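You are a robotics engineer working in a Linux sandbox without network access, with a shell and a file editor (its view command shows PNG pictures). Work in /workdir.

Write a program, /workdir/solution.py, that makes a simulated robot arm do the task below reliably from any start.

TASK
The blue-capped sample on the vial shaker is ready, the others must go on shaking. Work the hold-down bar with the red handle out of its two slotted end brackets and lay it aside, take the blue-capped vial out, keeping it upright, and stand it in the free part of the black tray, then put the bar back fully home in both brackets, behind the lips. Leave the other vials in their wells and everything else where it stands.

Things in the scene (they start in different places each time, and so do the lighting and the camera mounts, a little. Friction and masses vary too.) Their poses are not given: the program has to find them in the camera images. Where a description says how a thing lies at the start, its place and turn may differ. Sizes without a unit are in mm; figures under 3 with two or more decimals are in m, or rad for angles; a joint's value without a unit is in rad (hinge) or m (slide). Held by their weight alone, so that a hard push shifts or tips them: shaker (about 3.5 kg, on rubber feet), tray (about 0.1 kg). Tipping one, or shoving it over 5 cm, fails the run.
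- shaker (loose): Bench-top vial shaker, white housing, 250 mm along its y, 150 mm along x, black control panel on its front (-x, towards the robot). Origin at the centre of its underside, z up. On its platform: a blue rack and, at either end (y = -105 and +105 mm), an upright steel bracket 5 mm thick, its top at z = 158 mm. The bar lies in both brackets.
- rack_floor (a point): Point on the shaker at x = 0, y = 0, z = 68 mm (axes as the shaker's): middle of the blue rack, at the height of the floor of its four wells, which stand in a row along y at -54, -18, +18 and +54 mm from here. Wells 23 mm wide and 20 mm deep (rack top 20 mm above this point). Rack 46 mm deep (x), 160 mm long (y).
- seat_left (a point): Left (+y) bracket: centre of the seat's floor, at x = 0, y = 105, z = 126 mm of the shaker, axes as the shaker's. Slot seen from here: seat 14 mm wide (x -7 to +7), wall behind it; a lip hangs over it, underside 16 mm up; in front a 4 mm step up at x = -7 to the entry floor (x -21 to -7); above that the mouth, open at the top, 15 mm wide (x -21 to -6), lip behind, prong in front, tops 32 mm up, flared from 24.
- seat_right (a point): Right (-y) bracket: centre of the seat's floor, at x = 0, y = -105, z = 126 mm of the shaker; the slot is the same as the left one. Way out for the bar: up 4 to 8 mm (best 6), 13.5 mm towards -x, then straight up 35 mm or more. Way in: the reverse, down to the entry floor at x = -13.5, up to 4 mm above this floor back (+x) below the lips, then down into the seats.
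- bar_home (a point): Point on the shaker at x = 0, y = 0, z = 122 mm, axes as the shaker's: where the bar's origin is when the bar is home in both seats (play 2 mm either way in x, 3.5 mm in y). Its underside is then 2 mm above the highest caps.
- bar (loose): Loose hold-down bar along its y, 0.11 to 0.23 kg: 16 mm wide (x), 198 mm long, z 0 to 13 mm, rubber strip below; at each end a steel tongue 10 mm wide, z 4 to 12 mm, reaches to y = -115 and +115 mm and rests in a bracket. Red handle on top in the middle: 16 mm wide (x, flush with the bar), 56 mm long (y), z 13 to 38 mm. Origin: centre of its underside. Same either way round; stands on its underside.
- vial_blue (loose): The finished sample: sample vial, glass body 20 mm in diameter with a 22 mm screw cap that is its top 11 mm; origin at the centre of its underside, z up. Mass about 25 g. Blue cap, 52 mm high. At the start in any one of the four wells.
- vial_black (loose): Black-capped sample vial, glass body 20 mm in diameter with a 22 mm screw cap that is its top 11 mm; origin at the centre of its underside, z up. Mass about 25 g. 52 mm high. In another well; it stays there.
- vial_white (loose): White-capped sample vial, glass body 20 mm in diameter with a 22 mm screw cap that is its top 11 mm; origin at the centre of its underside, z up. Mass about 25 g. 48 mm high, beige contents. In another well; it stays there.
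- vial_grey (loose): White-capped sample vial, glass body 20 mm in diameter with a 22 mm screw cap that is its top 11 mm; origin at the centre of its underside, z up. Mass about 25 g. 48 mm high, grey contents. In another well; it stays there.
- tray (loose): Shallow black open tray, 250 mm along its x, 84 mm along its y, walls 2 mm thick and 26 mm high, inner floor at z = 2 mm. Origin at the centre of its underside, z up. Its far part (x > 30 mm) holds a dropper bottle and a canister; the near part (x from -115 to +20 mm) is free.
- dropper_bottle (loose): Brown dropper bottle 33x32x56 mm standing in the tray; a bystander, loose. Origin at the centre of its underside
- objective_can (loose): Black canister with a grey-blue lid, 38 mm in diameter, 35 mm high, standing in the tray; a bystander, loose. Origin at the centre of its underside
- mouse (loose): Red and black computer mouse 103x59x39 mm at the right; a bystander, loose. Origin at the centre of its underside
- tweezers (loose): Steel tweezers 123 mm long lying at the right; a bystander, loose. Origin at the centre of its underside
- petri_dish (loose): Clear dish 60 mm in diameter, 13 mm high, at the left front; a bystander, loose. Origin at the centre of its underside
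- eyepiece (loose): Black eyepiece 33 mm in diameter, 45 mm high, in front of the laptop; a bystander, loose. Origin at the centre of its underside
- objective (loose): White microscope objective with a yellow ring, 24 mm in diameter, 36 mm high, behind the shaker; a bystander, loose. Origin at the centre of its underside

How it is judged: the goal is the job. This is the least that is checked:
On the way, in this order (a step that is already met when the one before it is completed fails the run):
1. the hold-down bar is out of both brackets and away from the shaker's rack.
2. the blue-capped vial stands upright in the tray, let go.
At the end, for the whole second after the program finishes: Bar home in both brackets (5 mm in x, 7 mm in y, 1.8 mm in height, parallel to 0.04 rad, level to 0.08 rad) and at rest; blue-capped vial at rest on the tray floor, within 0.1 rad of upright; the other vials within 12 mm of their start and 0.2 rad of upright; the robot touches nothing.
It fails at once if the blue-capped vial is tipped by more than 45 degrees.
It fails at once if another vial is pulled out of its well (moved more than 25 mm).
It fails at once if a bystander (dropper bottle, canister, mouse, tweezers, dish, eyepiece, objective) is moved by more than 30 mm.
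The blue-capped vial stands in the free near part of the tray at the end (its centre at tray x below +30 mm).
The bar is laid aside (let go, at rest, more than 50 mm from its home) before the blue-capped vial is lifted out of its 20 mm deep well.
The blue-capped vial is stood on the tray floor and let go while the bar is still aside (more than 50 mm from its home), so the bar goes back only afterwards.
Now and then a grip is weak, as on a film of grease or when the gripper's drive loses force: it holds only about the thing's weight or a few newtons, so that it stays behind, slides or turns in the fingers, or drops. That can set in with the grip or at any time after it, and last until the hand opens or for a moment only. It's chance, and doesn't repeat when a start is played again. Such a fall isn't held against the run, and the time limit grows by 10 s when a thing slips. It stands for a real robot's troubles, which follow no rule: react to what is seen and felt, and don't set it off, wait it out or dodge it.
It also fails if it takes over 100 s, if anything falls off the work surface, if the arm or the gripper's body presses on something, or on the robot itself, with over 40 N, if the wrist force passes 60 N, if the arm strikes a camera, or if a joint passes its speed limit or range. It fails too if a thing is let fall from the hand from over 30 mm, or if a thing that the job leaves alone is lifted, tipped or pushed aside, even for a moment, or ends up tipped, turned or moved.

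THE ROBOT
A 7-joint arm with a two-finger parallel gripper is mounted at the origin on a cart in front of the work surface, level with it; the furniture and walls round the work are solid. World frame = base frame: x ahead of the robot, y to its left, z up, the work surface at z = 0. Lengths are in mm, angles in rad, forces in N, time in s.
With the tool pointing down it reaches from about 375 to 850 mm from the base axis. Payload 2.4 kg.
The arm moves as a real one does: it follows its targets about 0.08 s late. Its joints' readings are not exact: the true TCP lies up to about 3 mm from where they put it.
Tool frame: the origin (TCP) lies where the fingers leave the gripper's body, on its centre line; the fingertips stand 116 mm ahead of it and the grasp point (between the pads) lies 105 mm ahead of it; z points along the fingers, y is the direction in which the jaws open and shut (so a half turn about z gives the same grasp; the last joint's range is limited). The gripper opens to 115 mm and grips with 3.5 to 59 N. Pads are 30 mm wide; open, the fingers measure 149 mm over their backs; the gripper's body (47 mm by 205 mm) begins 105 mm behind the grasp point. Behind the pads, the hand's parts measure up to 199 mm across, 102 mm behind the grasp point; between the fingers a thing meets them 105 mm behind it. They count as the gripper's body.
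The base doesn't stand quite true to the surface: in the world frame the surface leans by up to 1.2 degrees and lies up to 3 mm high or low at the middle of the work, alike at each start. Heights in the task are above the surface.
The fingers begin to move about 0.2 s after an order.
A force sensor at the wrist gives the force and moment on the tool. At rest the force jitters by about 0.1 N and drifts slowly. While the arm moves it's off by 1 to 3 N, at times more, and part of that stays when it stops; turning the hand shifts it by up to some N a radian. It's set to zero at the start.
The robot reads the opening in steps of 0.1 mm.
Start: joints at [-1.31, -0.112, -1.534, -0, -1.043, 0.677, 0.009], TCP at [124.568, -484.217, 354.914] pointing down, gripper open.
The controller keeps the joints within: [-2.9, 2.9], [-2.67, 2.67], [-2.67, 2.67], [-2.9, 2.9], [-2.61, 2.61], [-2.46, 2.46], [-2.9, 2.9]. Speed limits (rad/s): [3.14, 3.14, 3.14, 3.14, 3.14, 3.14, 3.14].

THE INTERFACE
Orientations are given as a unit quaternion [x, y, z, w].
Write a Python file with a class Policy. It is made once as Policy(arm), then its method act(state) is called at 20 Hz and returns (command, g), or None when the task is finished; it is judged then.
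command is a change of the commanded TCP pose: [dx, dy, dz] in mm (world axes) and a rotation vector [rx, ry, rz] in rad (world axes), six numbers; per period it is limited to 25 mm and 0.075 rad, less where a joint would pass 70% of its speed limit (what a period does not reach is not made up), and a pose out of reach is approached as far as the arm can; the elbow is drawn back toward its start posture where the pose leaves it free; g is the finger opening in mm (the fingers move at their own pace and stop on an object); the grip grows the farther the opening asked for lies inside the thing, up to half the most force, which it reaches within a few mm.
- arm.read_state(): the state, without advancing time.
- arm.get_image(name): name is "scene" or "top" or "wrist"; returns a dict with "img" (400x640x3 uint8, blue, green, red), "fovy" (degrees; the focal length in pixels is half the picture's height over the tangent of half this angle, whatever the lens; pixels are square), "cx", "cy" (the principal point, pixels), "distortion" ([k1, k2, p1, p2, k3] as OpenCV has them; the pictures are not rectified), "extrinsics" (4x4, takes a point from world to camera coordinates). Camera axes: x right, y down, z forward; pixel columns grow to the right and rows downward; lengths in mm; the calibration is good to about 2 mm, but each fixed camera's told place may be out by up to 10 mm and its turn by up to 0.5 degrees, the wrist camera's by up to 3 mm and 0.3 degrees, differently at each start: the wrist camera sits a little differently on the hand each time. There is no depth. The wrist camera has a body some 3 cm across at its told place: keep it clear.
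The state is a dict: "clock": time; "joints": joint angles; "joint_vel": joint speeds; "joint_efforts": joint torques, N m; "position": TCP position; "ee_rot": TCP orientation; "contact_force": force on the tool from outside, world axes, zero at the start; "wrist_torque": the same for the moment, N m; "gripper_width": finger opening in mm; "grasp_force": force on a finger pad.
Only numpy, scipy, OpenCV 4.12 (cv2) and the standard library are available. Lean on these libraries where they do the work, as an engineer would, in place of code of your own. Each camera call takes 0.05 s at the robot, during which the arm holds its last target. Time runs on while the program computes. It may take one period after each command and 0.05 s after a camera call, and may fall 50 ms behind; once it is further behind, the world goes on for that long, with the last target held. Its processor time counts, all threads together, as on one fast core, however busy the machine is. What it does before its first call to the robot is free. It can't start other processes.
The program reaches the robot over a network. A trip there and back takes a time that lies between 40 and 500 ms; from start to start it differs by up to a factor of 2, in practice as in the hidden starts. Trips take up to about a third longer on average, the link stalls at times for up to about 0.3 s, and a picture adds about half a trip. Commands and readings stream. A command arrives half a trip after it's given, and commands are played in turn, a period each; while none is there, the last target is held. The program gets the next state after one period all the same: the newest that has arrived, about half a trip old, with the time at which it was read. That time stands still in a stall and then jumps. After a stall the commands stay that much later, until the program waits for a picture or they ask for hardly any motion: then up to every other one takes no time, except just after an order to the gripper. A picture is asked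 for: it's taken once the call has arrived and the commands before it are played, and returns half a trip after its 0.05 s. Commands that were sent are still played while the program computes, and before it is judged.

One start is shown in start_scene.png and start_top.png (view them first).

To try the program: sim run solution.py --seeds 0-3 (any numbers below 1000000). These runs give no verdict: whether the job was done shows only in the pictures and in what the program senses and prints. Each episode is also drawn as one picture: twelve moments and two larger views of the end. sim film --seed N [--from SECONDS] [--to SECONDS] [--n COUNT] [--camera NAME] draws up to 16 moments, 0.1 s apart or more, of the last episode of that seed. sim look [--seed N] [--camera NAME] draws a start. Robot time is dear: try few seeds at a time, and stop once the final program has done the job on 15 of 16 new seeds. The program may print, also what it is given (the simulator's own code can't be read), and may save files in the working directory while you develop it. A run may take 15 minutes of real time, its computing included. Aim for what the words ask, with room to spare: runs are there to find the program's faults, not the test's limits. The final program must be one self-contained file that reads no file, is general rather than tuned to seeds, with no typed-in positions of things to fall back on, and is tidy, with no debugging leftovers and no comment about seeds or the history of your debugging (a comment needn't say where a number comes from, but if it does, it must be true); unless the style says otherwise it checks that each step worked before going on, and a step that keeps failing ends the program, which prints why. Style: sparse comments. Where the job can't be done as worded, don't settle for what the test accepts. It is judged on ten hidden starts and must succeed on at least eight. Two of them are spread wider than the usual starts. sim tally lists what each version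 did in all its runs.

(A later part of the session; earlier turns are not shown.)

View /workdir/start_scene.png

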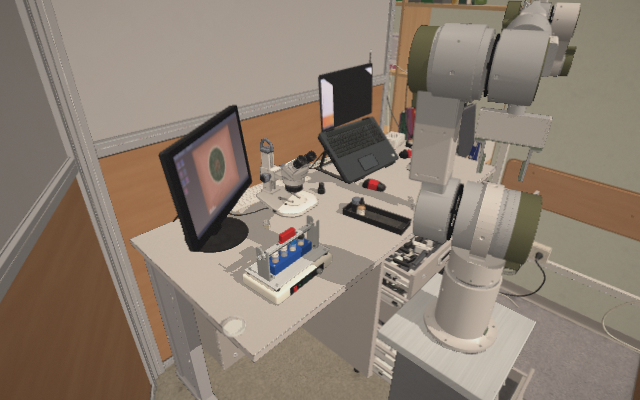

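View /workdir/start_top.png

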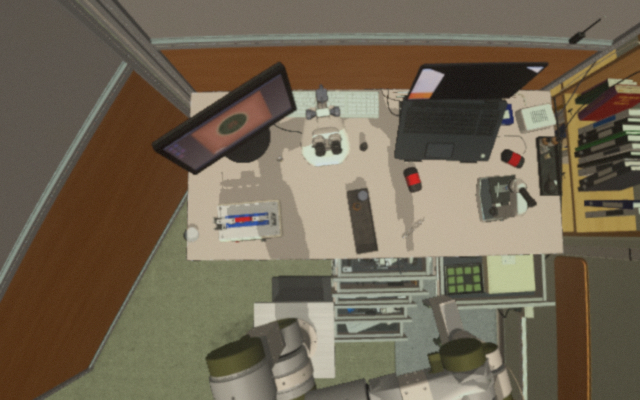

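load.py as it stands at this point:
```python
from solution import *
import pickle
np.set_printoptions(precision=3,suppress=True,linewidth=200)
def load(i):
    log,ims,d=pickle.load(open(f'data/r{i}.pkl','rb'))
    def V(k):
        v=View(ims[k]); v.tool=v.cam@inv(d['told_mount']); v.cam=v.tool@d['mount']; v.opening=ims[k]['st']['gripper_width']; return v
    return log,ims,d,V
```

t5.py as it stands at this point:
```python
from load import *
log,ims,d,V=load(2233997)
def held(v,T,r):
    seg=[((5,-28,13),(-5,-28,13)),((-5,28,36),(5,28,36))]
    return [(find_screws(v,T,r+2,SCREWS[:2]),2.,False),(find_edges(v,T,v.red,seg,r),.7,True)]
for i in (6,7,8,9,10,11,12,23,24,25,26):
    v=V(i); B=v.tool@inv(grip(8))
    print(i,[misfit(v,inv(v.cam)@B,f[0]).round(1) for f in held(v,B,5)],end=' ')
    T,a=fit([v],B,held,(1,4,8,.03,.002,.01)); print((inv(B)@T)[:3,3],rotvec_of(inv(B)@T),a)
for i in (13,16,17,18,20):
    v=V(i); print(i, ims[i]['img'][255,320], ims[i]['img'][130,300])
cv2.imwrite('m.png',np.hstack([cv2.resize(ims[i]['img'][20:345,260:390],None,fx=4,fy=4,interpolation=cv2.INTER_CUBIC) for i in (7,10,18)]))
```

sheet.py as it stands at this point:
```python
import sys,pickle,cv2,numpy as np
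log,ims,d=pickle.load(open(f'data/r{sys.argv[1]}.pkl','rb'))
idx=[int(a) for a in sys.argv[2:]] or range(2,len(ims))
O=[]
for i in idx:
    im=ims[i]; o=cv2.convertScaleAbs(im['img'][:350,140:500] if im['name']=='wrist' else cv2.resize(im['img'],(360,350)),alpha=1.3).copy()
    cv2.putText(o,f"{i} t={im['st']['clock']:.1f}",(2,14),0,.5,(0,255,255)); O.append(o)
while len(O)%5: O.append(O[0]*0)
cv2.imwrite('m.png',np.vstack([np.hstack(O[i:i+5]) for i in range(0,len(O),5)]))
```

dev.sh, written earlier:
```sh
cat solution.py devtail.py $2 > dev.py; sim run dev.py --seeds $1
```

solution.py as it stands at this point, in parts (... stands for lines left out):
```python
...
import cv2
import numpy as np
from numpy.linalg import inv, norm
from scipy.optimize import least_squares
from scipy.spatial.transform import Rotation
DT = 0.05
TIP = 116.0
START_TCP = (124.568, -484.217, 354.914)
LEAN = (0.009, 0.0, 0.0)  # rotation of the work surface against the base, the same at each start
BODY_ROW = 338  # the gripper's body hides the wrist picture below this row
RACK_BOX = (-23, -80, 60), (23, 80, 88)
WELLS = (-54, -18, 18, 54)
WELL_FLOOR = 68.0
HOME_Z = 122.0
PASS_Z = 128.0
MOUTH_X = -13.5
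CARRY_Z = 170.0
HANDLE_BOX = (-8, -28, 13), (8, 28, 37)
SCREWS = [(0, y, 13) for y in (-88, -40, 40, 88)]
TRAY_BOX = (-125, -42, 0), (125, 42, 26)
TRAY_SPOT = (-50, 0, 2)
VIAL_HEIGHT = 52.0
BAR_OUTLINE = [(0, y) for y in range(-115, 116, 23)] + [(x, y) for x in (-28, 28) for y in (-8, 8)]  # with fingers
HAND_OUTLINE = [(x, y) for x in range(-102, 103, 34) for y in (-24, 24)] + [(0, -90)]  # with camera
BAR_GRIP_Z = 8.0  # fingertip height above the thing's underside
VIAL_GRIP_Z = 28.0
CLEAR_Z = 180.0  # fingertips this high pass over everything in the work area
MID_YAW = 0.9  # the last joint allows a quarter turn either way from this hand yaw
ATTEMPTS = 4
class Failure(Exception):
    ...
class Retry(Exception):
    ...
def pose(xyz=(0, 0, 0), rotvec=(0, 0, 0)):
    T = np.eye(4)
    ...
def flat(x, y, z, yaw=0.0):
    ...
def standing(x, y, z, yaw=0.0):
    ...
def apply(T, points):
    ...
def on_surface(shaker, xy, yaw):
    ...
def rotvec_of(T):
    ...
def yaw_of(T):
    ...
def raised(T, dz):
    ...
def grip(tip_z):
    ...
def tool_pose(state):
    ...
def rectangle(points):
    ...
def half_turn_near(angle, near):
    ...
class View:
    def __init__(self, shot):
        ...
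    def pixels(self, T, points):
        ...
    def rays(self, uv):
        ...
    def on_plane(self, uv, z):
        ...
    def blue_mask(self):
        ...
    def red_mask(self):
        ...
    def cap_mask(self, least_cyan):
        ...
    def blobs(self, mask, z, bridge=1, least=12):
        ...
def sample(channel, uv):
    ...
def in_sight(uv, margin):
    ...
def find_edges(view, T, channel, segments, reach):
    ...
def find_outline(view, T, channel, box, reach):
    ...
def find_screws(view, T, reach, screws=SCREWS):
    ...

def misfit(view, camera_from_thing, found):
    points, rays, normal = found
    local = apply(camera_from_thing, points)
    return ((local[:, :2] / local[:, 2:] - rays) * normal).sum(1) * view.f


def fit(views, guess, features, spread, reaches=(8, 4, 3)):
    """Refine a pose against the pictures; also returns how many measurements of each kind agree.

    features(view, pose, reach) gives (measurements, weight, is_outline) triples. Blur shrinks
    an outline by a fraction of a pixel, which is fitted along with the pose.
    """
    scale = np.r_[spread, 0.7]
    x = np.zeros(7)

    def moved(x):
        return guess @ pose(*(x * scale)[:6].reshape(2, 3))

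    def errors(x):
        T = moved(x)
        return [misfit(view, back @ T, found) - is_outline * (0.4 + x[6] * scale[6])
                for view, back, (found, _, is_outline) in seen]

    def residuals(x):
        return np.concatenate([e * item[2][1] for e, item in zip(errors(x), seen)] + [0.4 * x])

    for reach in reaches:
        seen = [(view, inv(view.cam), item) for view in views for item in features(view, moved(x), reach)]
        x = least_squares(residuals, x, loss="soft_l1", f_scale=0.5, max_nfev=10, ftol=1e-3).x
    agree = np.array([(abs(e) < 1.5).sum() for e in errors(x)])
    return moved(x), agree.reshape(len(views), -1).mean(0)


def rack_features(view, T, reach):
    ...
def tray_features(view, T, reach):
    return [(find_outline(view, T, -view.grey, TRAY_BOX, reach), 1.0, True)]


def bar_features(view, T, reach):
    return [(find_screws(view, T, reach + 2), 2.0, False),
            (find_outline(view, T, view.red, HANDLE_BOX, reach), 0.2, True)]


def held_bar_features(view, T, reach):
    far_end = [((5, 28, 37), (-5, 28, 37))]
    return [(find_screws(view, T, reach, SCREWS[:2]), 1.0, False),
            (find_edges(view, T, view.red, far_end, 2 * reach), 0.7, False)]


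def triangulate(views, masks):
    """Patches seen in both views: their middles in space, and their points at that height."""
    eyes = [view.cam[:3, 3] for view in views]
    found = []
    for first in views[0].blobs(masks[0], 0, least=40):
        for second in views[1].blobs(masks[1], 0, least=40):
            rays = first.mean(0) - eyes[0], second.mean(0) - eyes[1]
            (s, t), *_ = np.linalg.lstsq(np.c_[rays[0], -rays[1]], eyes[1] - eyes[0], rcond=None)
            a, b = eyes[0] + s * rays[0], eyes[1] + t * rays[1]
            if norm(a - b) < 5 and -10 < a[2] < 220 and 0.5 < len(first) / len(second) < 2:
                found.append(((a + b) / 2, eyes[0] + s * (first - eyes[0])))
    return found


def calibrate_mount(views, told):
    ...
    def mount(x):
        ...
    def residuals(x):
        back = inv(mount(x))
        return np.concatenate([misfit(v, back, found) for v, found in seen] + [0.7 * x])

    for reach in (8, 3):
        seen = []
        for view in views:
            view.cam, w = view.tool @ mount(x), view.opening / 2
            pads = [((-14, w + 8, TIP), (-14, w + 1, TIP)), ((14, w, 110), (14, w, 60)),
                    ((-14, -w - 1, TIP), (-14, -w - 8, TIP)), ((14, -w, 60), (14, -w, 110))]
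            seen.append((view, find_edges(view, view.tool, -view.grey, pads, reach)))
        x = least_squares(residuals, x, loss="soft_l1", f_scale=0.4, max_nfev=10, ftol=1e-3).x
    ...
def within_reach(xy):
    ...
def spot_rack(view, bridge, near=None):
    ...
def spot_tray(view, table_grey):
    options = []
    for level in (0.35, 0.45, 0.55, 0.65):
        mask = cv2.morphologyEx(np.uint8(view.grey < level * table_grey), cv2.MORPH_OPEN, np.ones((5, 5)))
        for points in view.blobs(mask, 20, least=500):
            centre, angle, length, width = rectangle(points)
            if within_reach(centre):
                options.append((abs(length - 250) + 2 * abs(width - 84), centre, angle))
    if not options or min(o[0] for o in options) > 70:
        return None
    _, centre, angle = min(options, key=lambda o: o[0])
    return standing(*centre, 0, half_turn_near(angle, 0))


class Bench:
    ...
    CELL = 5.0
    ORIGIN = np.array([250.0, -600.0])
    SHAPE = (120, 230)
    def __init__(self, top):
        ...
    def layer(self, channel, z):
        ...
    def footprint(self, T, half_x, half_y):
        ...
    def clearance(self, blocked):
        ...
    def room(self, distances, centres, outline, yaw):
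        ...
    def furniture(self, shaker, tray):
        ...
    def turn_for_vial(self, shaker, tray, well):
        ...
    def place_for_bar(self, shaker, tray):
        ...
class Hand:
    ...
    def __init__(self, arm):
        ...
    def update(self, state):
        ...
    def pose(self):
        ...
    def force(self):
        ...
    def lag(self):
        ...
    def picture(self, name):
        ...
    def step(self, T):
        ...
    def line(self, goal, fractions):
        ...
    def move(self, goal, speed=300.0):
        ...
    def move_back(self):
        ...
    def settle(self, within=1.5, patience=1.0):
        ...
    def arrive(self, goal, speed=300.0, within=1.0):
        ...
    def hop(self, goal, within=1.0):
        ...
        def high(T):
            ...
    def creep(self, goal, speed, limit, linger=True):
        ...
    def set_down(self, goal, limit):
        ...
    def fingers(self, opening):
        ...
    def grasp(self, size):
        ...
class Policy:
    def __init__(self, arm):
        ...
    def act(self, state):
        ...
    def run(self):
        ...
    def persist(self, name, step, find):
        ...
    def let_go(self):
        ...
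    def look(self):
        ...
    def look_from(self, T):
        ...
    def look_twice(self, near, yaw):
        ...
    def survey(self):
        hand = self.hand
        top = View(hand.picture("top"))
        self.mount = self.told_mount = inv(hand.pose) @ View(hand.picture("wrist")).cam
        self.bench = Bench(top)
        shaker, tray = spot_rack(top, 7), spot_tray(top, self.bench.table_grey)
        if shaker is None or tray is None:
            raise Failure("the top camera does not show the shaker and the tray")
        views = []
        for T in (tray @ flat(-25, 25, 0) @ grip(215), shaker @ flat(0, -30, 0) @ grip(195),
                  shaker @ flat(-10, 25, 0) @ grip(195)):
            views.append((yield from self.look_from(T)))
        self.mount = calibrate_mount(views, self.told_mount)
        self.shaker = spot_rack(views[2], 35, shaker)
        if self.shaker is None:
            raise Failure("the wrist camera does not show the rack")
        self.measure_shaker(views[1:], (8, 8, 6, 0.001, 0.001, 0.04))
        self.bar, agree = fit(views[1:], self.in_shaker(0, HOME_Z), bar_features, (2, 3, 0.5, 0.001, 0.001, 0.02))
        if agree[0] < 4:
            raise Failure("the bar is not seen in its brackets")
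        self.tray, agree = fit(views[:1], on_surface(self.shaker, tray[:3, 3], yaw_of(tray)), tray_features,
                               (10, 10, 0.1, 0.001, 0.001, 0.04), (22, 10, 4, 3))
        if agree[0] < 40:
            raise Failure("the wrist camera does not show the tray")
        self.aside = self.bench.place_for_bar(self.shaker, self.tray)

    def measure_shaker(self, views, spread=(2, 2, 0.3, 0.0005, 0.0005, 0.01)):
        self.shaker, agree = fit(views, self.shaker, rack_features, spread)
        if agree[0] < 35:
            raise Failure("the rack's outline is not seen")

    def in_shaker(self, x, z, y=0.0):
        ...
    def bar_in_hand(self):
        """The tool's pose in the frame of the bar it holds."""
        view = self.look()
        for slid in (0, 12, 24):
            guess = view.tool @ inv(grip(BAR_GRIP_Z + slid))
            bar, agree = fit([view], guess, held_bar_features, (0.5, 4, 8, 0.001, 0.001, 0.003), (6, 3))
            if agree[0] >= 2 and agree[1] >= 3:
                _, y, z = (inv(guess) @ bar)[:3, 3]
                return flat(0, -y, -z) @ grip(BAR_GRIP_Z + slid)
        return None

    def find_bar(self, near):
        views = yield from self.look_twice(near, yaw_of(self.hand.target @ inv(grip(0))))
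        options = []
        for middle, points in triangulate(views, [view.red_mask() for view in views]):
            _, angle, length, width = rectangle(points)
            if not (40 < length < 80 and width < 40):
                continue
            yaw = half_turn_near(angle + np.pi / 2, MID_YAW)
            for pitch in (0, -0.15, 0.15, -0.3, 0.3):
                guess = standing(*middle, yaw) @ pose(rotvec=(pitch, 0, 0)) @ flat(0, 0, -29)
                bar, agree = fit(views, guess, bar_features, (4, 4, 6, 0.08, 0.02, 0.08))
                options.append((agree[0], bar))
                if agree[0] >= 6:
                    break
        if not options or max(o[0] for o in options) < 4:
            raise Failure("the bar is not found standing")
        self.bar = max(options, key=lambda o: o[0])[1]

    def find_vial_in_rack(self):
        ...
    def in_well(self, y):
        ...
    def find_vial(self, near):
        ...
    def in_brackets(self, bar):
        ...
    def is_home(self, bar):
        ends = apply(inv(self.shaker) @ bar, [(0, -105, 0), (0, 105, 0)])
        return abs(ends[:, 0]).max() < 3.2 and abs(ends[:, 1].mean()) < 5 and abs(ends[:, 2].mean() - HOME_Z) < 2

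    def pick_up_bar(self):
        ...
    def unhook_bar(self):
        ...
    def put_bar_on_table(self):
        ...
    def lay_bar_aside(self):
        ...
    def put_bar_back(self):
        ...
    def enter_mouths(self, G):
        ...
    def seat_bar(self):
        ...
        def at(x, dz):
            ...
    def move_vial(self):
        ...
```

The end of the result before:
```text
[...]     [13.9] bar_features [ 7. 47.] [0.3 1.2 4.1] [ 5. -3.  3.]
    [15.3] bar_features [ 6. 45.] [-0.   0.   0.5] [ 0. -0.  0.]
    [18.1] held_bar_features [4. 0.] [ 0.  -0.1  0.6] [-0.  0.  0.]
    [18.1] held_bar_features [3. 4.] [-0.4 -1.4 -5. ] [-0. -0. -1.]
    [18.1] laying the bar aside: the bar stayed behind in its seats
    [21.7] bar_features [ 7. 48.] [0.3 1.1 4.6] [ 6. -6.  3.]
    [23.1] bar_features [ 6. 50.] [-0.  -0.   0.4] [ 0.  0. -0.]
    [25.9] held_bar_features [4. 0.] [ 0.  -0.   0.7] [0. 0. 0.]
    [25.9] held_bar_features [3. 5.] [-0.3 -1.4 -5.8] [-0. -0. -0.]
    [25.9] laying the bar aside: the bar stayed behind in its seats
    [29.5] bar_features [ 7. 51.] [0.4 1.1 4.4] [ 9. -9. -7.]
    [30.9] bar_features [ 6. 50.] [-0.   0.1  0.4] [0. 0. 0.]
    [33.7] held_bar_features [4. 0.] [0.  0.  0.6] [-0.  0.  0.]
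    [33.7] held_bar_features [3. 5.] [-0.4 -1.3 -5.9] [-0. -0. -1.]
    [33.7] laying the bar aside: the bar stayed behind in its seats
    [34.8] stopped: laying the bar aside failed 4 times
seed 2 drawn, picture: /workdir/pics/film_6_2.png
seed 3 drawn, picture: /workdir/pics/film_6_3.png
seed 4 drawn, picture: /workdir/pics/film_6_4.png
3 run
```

```bash
cd /workdir; sed -i 's/s._id=int(_time.time()\*10)%10\*\*7; print(.id.,s._id); //; s/        _pk.dump/        s._id=int(s._a.ims[0]["img"].sum()+len(s._log))%10**6; print("id",s._id)\n        _pk.dump/' devtail.py
cat > t5.py <<'E'
from load import *
O=[]
for r,idx in ((2237572,(6,10,14)),(2233997,(8,10,24))):
  log,ims,d,V=load(r)
  for i in idx:
    v=V(i); B=v.tool@inv(grip(8))
    print(i,[misfit(v,inv(v.cam)@B,f[0]).round(1) for f in held_bar_features(v,B,6)])
    k=4;o=cv2.resize(ims[i]['img'][20:345,285:355],None,fx=k,fy=k,interpolation=cv2.INTER_CUBIC)
    for p in (v.pixels(B,SCREWS+[(0,28,37),(0,-28,13),(0,-31,13)])-[285,20]+.5)*k-.5: cv2.circle(o,tuple(np.int32(p.round())),2,(0,255,0),-1)
    O.append(o)
cv2.imwrite('m.png',np.hstack(O))
E
python3 t5.py
```

View /workdir/m.png

```text
6 [array([0.1, 2.1, 0.4, 4.1]), array([-8. , -9.8, -9.4, -9.3])]
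10 [array([-0.1,  0.3,  0.8,  1.5]), array([ -7.7, -10.2,  -9.6,  -6.6])]
14 [array([-0.1,  0.6,  0.8,  2.4]), array([-7.7, -9.3])]
8 [array([-0.3,  0. , -0.5,  1.2]), array([], dtype=float64)]
10 [array([-0.2,  0.1, -0.2,  1.1]), array([], dtype=float64)]
24 [array([-0.1, -0.1, -0.1, -0.3]), array([], dtype=float64)]
```

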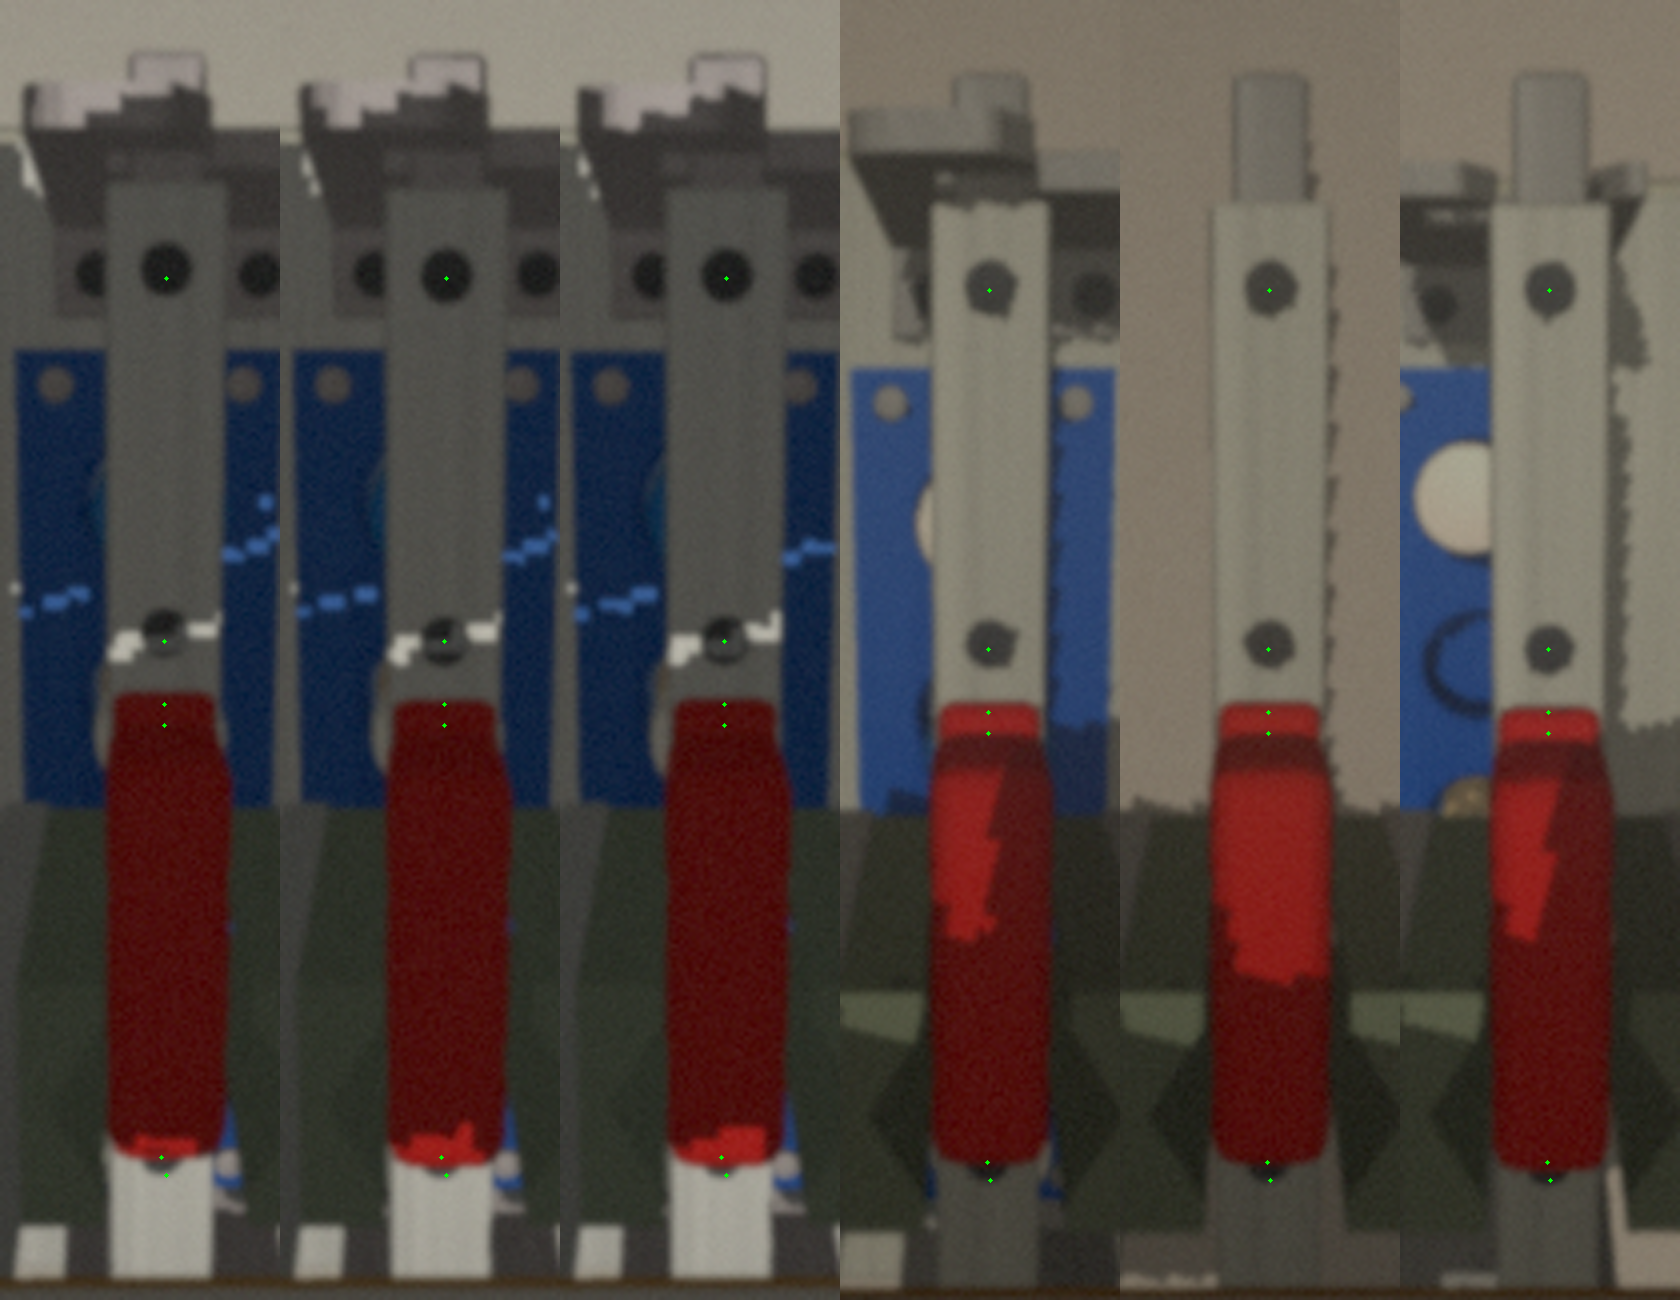

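```bash
cd /workdir; python3 - <<'E'
h=open('head.py').read()
old=h[h.index("def held_bar_features"):h.index("def triangulate")]
h=h.replace(old,'''def held_bar_features(view, T, reach):
    ends = [((5, -32, 13), (-5, -32, 13)), ((-5, 26.7, 36), (5, 26.7, 36))]  # the handle's foot and top
    redness = 50 * view.red / (view.grey + 10)
    return [(find_screws(view, T, reach, SCREWS[:2]), 0.7, False),
            (find_edges(view, T, redness, ends, 2 * reach), 0.7, False)]


''')
h=h.replace('''def fit(views''','''def softened(errors, scale=0.5):
    """Residuals whose squares grow only linearly for outliers."""
    return errors * np.sqrt(2 / (1 + np.sqrt(1 + (errors / scale) ** 2)))


def fit(views''')
h=h.replace("np.concatenate([e * item[2][1] for e, item in zip(errors(x), seen)] + [0.4 * x])","np.concatenate([softened(e) * item[2][1] for e, item in zip(errors(x), seen)] + [0.5 * x])")
h=h.replace('least_squares(residuals, x, loss="soft_l1", f_scale=0.5, max_nfev=10, ftol=1e-3)','least_squares(residuals, x, max_nfev=10, ftol=1e-3)')
h=h.replace('least_squares(residuals, x, loss="soft_l1", f_scale=0.4, max_nfev=10, ftol=1e-3)','least_squares(residuals, x, max_nfev=10, ftol=1e-3)')
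h=h.replace("[misfit(v, back, found) for v, found in seen]","[softened(misfit(v, back, found)) for v, found in seen]")
h=h.replace("(8, 28, 37)","(8, 28, 36)")
open('head.py','w').write(h)
t=open('tail.py').read()
t=t.replace("flat(0, 0, -29)","flat(0, 0, -25)").replace("if agree[0] >= 2 and agree[1] >= 3:","if agree[0] >= 1 and agree[1] >= 7:")
open('tail.py','w').write(t)
E
cat head.py tail.py > solution.py
cat > t5.py <<'E'
from load import *
for r,idx in ((2237572,(6,10,14,18)),(2233997,(7,8,9,10,11,23,24,25,26))):
  log,ims,d,V=load(r)
  for i in idx:
    v=V(i); B=v.tool@inv(grip(8)); o=[]
    for off in (0,6,-6):
        T,a=fit([v],B@flat(0,0,off),held_bar_features,(0.5, 4, 8, 0.001, 0.001, 0.003), (6, 3)); o+=[(inv(B)@T)[:3,3].round(1),a]
    print(i,*o)
  top=View(ims[0]); T0=spot_tray(top,Bench(top).table_grey)
  for dx,dy in ((0,0),(8,8),(-8,8),(8,-8),(-8,-8)):
    T,a=fit([V(2)],on_surface(d['shaker'],T0[:3,3]+[dx,dy,0],yaw_of(T0)),tray_features,(10, 10, 0.1, 0.001, 0.001, 0.04), (22, 10, 4, 3)); print(T0[:3,3],T[:3,3],a)
E
python3 t5.py; python3 sheet.py 2237572 2 3 4 5 7 8 9
```

View /workdir/m.png

View /workdir/pics/film_6_2.png

```text
6 [ 0.1 -0.4 -0.8] [ 3. 10.] [ 0.1 -0.4 -0.7] [ 3. 10.] [ 0.1 -0.4 -0.9] [ 2. 10.]
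10 [ 0.1  0.7 -0.7] [ 2. 10.] [ 0.1  0.7 -0.6] [ 2. 10.] [ 0.1  0.8 -0.9] [ 2. 10.]
14 [ 0.1  0.7 -1. ] [ 2. 10.] [ 0.1  0.7 -1. ] [ 2. 10.] [ 0.1  0.7 -1. ] [ 2. 10.]
18 [-0.   1.1 -1.4] [ 3. 10.] [-0.   1.2 -1.4] [ 3. 10.] [-0.   1.2 -1.6] [ 3. 10.]
[ 494.166 -263.541    0.   ] [ 494.526 -257.577    2.076] [120.]
[ 494.166 -263.541    0.   ] [ 494.53  -257.574    2.075] [120.]
[ 494.166 -263.541    0.   ] [ 494.521 -257.582    2.077] [120.]
[ 494.166 -263.541    0.   ] [ 494.53  -257.584    2.076] [120.]
[ 494.166 -263.541    0.   ] [ 494.525 -257.589    2.075] [120.]
7 [-0.1  0.1 -1.3] [ 4. 10.] [-0.1  0.1 -1.2] [ 4. 10.] [-0.1  0.2 -1.5] [ 4. 10.]
8 [-0.2  0.2 -1.4] [ 4. 10.] [-0.2  0.2 -1.4] [ 4. 10.] [-0.2  0.2 -1.5] [ 4. 10.]
9 [-0.1  0.2 -1.5] [ 4. 10.] [-0.1  0.1 -1.4] [ 4. 10.] [-0.1  0.2 -1.6] [ 4. 10.]
10 [-0.1  0.2 -1.4] [ 4. 10.] [-0.1  0.1 -1.3] [ 4. 10.] [-0.1  0.2 -1.5] [ 4. 10.]
11 [-0.1  0.1 -1.3] [ 4. 10.] [-0.1  0.1 -1.2] [ 4. 10.] [-0.1  0.2 -1.4] [ 4. 10.]
23 [-0.   0.7 -0.7] [ 4. 10.] [-0.   0.7 -0.5] [ 4. 10.] [-0.   0.8 -0.7] [ 4. 10.]
24 [-0.   0.7 -0.6] [ 4. 10.] [-0.   0.7 -0.6] [ 4. 10.] [-0.   0.7 -0.7] [ 4. 10.]
25 [-0.   0.6 -0.4] [ 4. 10.] [-0.   0.6 -0.4] [ 4. 10.] [-0.   0.6 -0.5] [ 4. 10.]
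26 [-0.   0.6 -0.4] [ 4. 10.] [-0.   0.6 -0.3] [ 4. 10.] [-0.   0.6 -0.5] [ 4. 10.]
[ 496.265 -273.037    0.   ] [ 504.226 -290.974    6.504] [120.]
[ 496.265 -273.037    0.   ] [ 504.23  -290.965    6.543] [120.]
[ 496.265 -273.037    0.   ] [ 490.633 -246.318    6.848] [32.]
[ 496.265 -273.037    0.   ] [ 504.228 -290.996    6.74 ] [120.]
[ 496.265 -273.037    0.   ] [ 504.22  -290.971    6.466] [120.]
```

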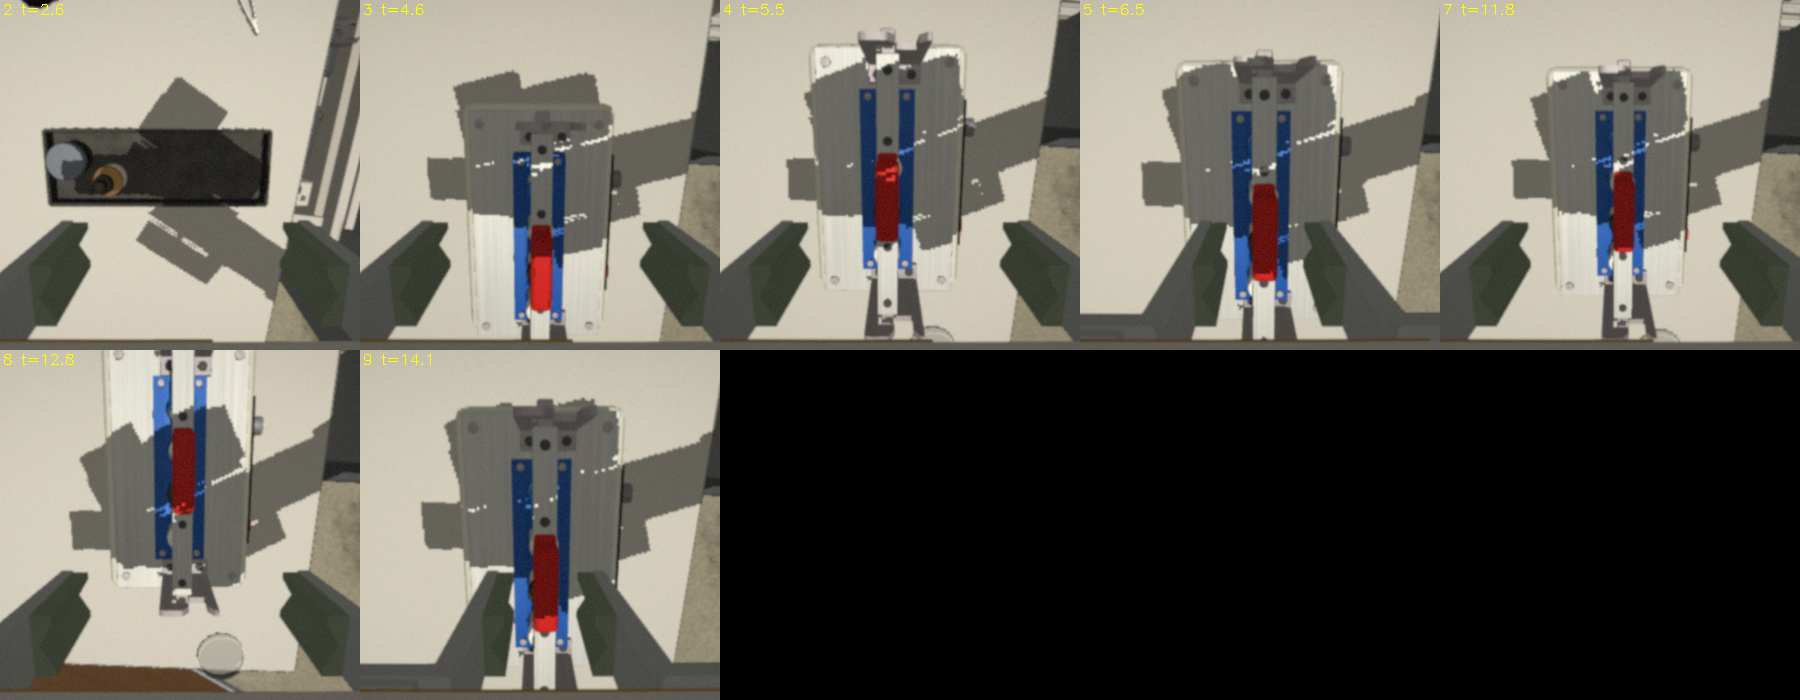

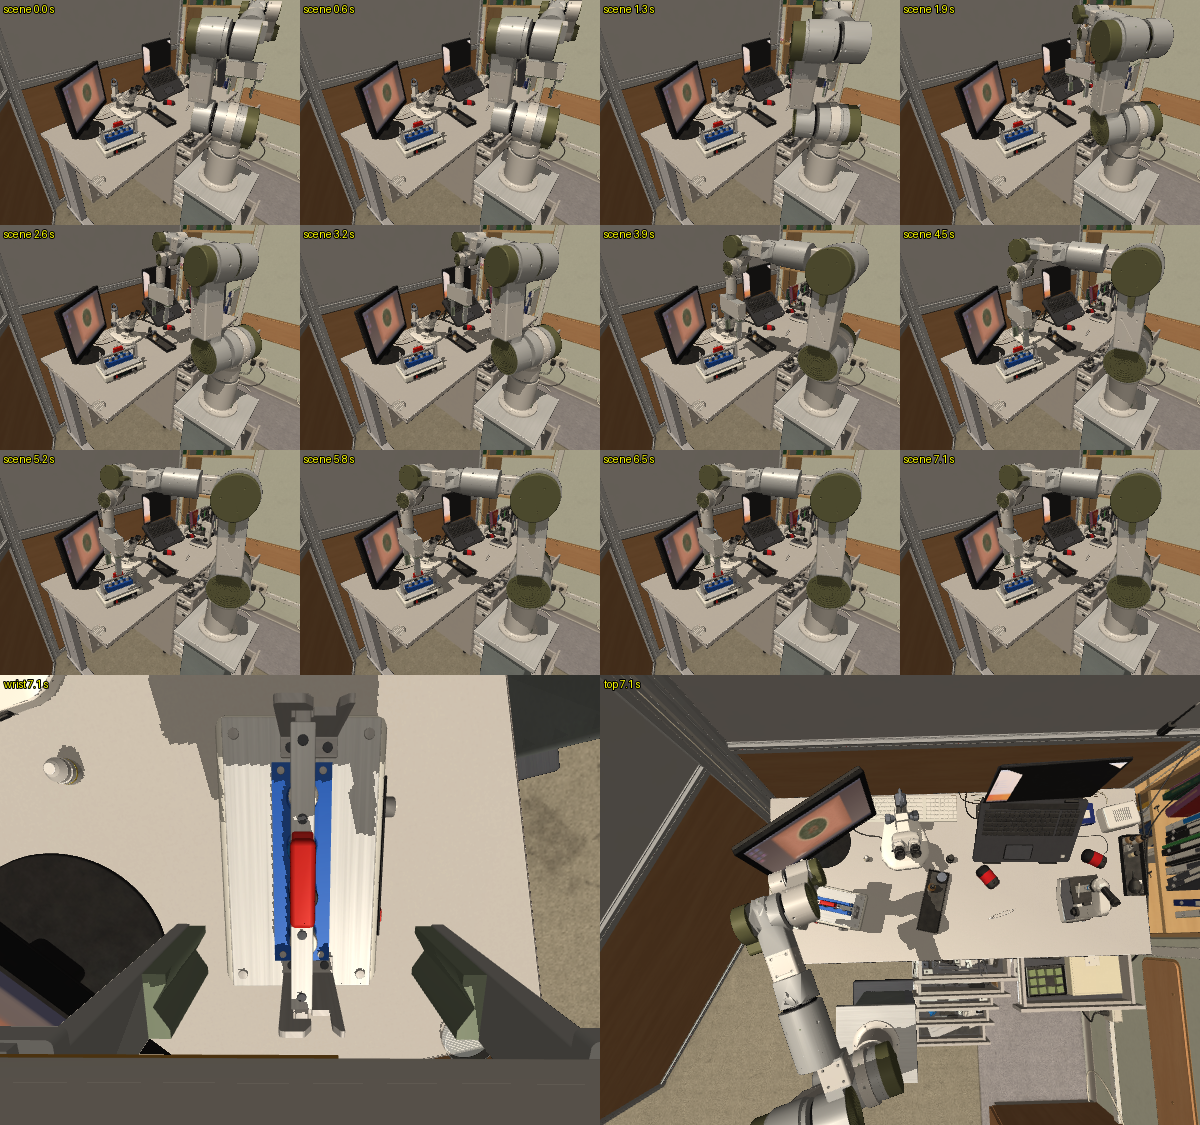

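```bash
cd /workdir; python3 - <<'E'
h=open('head.py').read()
h=h.replace("26.7, 36), (5, 26.7, 36)","26, 36), (5, 26, 36)")
h=h.replace("find_outline(view, T, -view.grey, TRAY_BOX, reach)","find_outline(view, T, -40 * np.log(view.grey + 15), TRAY_BOX, reach)")
h=h.replace("for level in (0.35, 0.45, 0.55, 0.65):","for level in (0.25, 0.35, 0.45, 0.55, 0.65):")
open('head.py','w').write(h)
t=open('tail.py').read()
old=t[t.index("        self.tray, agree = fit(views[:1]"):t.index("    def measure_shaker")]
t=t.replace(old,'''        self.measure_tray(views[0], tray)
        top.cam[:2, 3] += (self.shaker - shaker + self.tray - tray)[:2, 3] / 2
        self.bench = Bench(top)
        self.aside = self.bench.place_for_bar(self.shaker, self.tray)

    def measure_tray(self, view, rough):
        options = []
        for x, y in ((0, 0), (0, 14), (0, -14), (14, 0), (-14, 0), (12, 12), (-12, 12), (12, -12), (-12, -12)):
            guess = on_surface(self.shaker, apply(rough, (x, y, 0)), yaw_of(rough))
            options.append(fit([view], guess, tray_features, (10, 10, 0.1, 0.001, 0.001, 0.04), (16, 8, 3)))
            if options[-1][1][0] > 100:
                break
        self.tray, agree = max(options, key=lambda o: o[1][0])
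        if agree[0] < 55:
            raise Failure("the wrist camera does not show the tray")

''')
t=t.replace('''        self.bench = Bench(top)
        shaker, tray = spot_rack(top, 7), spot_tray(top, self.bench.table_grey)''','''        shaker, tray = spot_rack(top, 7), spot_tray(top, Bench(top).table_grey)''')
t=t.replace("abs(ends[:, 0]).max() < 3.2 and abs(ends[:, 1].mean()) < 5 and abs(ends[:, 2].mean() - HOME_Z) < 2","abs(ends[:, 0]).max() < 3 and abs(ends[:, 1].mean()) < 5 and -4 < ends[:, 2].mean() - HOME_Z < 1.8")
open('tail.py','w').write(t)
E
cat head.py tail.py > solution.py; python3 t5.py | tail -5;  sh dev.sh 2-3
```

```text
[ 496.265 -273.037    0.   ] [ 504.33  -290.817    6.515] [108.]
[ 496.265 -273.037    0.   ] [ 504.317 -290.833    6.554] [107.]
[ 496.265 -273.037    0.   ] [ 489.948 -242.969    6.875] [26.]
[ 496.265 -273.037    0.   ] [ 504.326 -290.852    6.751] [106.]
[ 496.265 -273.037    0.   ] [ 504.324 -290.82     6.476] [108.]
seed 2: ran (51.26 s, 0.41 s of it while the program computed)
  peaks (forces smoothed over 0.04 s; joint_speed as a share of its limit): {'wrist_N': 7.19, 'joint_speed': 0.52}
  printed:
    [5.6] rack_features [80.5] [-0.4 -0.6  5.7] [0. 0. 1.]
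    [5.6] bar_features [ 6. 52.] [-0.3  0.5 -0.3] [-0. -0. -6.]
    [5.6] tray_features [87.] [-7.2 -5.3 -0.1] [-0.  0.  2.]
    [5.6] tray_features [87.] [ -7.2 -19.3  -0.1] [-0.  0.  2.]
    [5.6] tray_features [87.] [-7.2  8.7 -0.1] [-0.  0.  2.]
    [5.6] tray_features [54.] [-6.4 -5.3  0. ] [-0.  0.  2.]
    [5.6] tray_features [88.] [ 6.8 -5.3 -0.1] [-0.  0.  2.]
    [5.6] tray_features [86.] [-19.2 -17.3  -0.1] [-0.  0.  2.]
    [5.6] tray_features [86.] [  4.8 -17.3  -0.1] [-0.  0.  3.]
    [5.6] tray_features [2.] [-10.1  -0.1   0. ] [ -0.  -0. -15.]
    [5.6] tray_features [86.] [ 4.8  6.7 -0.1] [-0.  0.  2.]
    [7.0] bar_features [ 6. 49.] [-0.   0.5  0.5] [ 0. -0.  1.]
    [9.8] held_bar_features [ 4. 10.] [-0.   0.2  0.6] [-0. -0.  0.]
    [16.7] touch, short of goal by [ 0.  -0.1  4.4] tip at [540.  -90.2  10.9] [-2.5  1.3  5. ]
    [18.4] bar_features [ 6. 49.] [-0.3  0.1  0.1] [ 0.  0. -2.]
    [21.3] rack_features [98.] [-0.  -0.4  0.5] [ 0. -0. -1.]
    [36.3] bar_features [ 6. 49.] [ 0. -0. -0.] [ 0.  0. -0.]
    [41.5] held_bar_features [ 3. 10.] [-0.   0.4 -0.4] [-0. -0. -0.]
    [44.2] touch, short of goal by [ 0.2 -0.1  3.1] tip at [536.  156.2 140.3] [-1.4 -0.6  6.9]
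    [47.9] touch, short of goal by [ 0.3 -0.1  2.7] tip at [549.4 152.9 135.9] [-1.4 -0.4  4.8]
    [49.9] rack_features [80.] [ 0.  -0.1  0.1] [0. 0. 1.]
    [49.9] bar_features [ 8. 50.] [ 0.7 -0.7 -0.7] [-1. -0. -1.]
    [49.9] done
    [49.9] id 536764
seed 3: ran (48.1 s, 0.18 s of it while the program computed)
  peaks (forces smoothed over 0.04 s; joint_speed as a share of its limit): {'wrist_N': 10.94, 'joint_speed': 0.57}
  printed:
    [5.4] rack_features [80.5] [ 0.  -1.2  6. ] [0. 0. 1.]
    [5.4] bar_features [ 6. 51.] [-1.3 -0.3 -0.7] [ 0. -0. -4.]
    [5.4] tray_features [108.] [ 1.2  5.6 -0. ] [-0.  0. -4.]
    [6.5] bar_features [ 5. 44.] [-0.1  0.9  0.4] [-0. -0.  0.]
    [9.2] held_bar_features [3. 9.] [ 0.1 -0.5  0.7] [-0.  0. -0.]
    [15.8] touch, short of goal by [0.  0.  3.6] tip at [490.  -60.   10.5] [-2.7  1.   9.1]
    [17.6] bar_features [ 6. 49.] [-0.  -1.   0.7] [ 0.  0. -1.]
    [19.8] rack_features [98.] [ 0.1 -0.   0.3] [ 0. -0. -0.]
    [29.1] touch, short of goal by [ 0.3 -0.3  3.7] tip at [ 445.4 -264.6   30.7] [-0.9  0.1  6.8]
    [34.0] bar_features [ 6. 48.] [0.  0.  0.1] [ 0. -0. -1.]
    [38.8] held_bar_features [ 2. 10.] [-0.1  0.7 -1.7] [-0. -0.  0.]
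    [41.5] touch, short of goal by [0.5 0.1 2.6] tip at [477.1 176.4 141.2] [-1.5 -1.1  9. ]
    [43.9] touch, short of goal by [-2.7 -0.4 -3.9] tip at [487.4 176.5 139.6] [ 0.5 -0.1 -2.3]
    [44.7] touch, short of goal by [-0.3  0.3  3.1] tip at [490.2 177.5 137.3] [-1.3 -1.   6.3]
    [46.7] rack_features [80.] [ 0. -0.  0.] [ 0. -0. -0.]
    [46.7] bar_features [ 8. 49.] [ 0.6 -0.1 -0.4] [-1. -0. -0.]
    [46.7] done
    [46.7] id 40580
seed 2 drawn, picture: /workdir/pics/film_8_2.png
seed 3 drawn, picture: /workdir/pics/film_8_3.png
2 run
```

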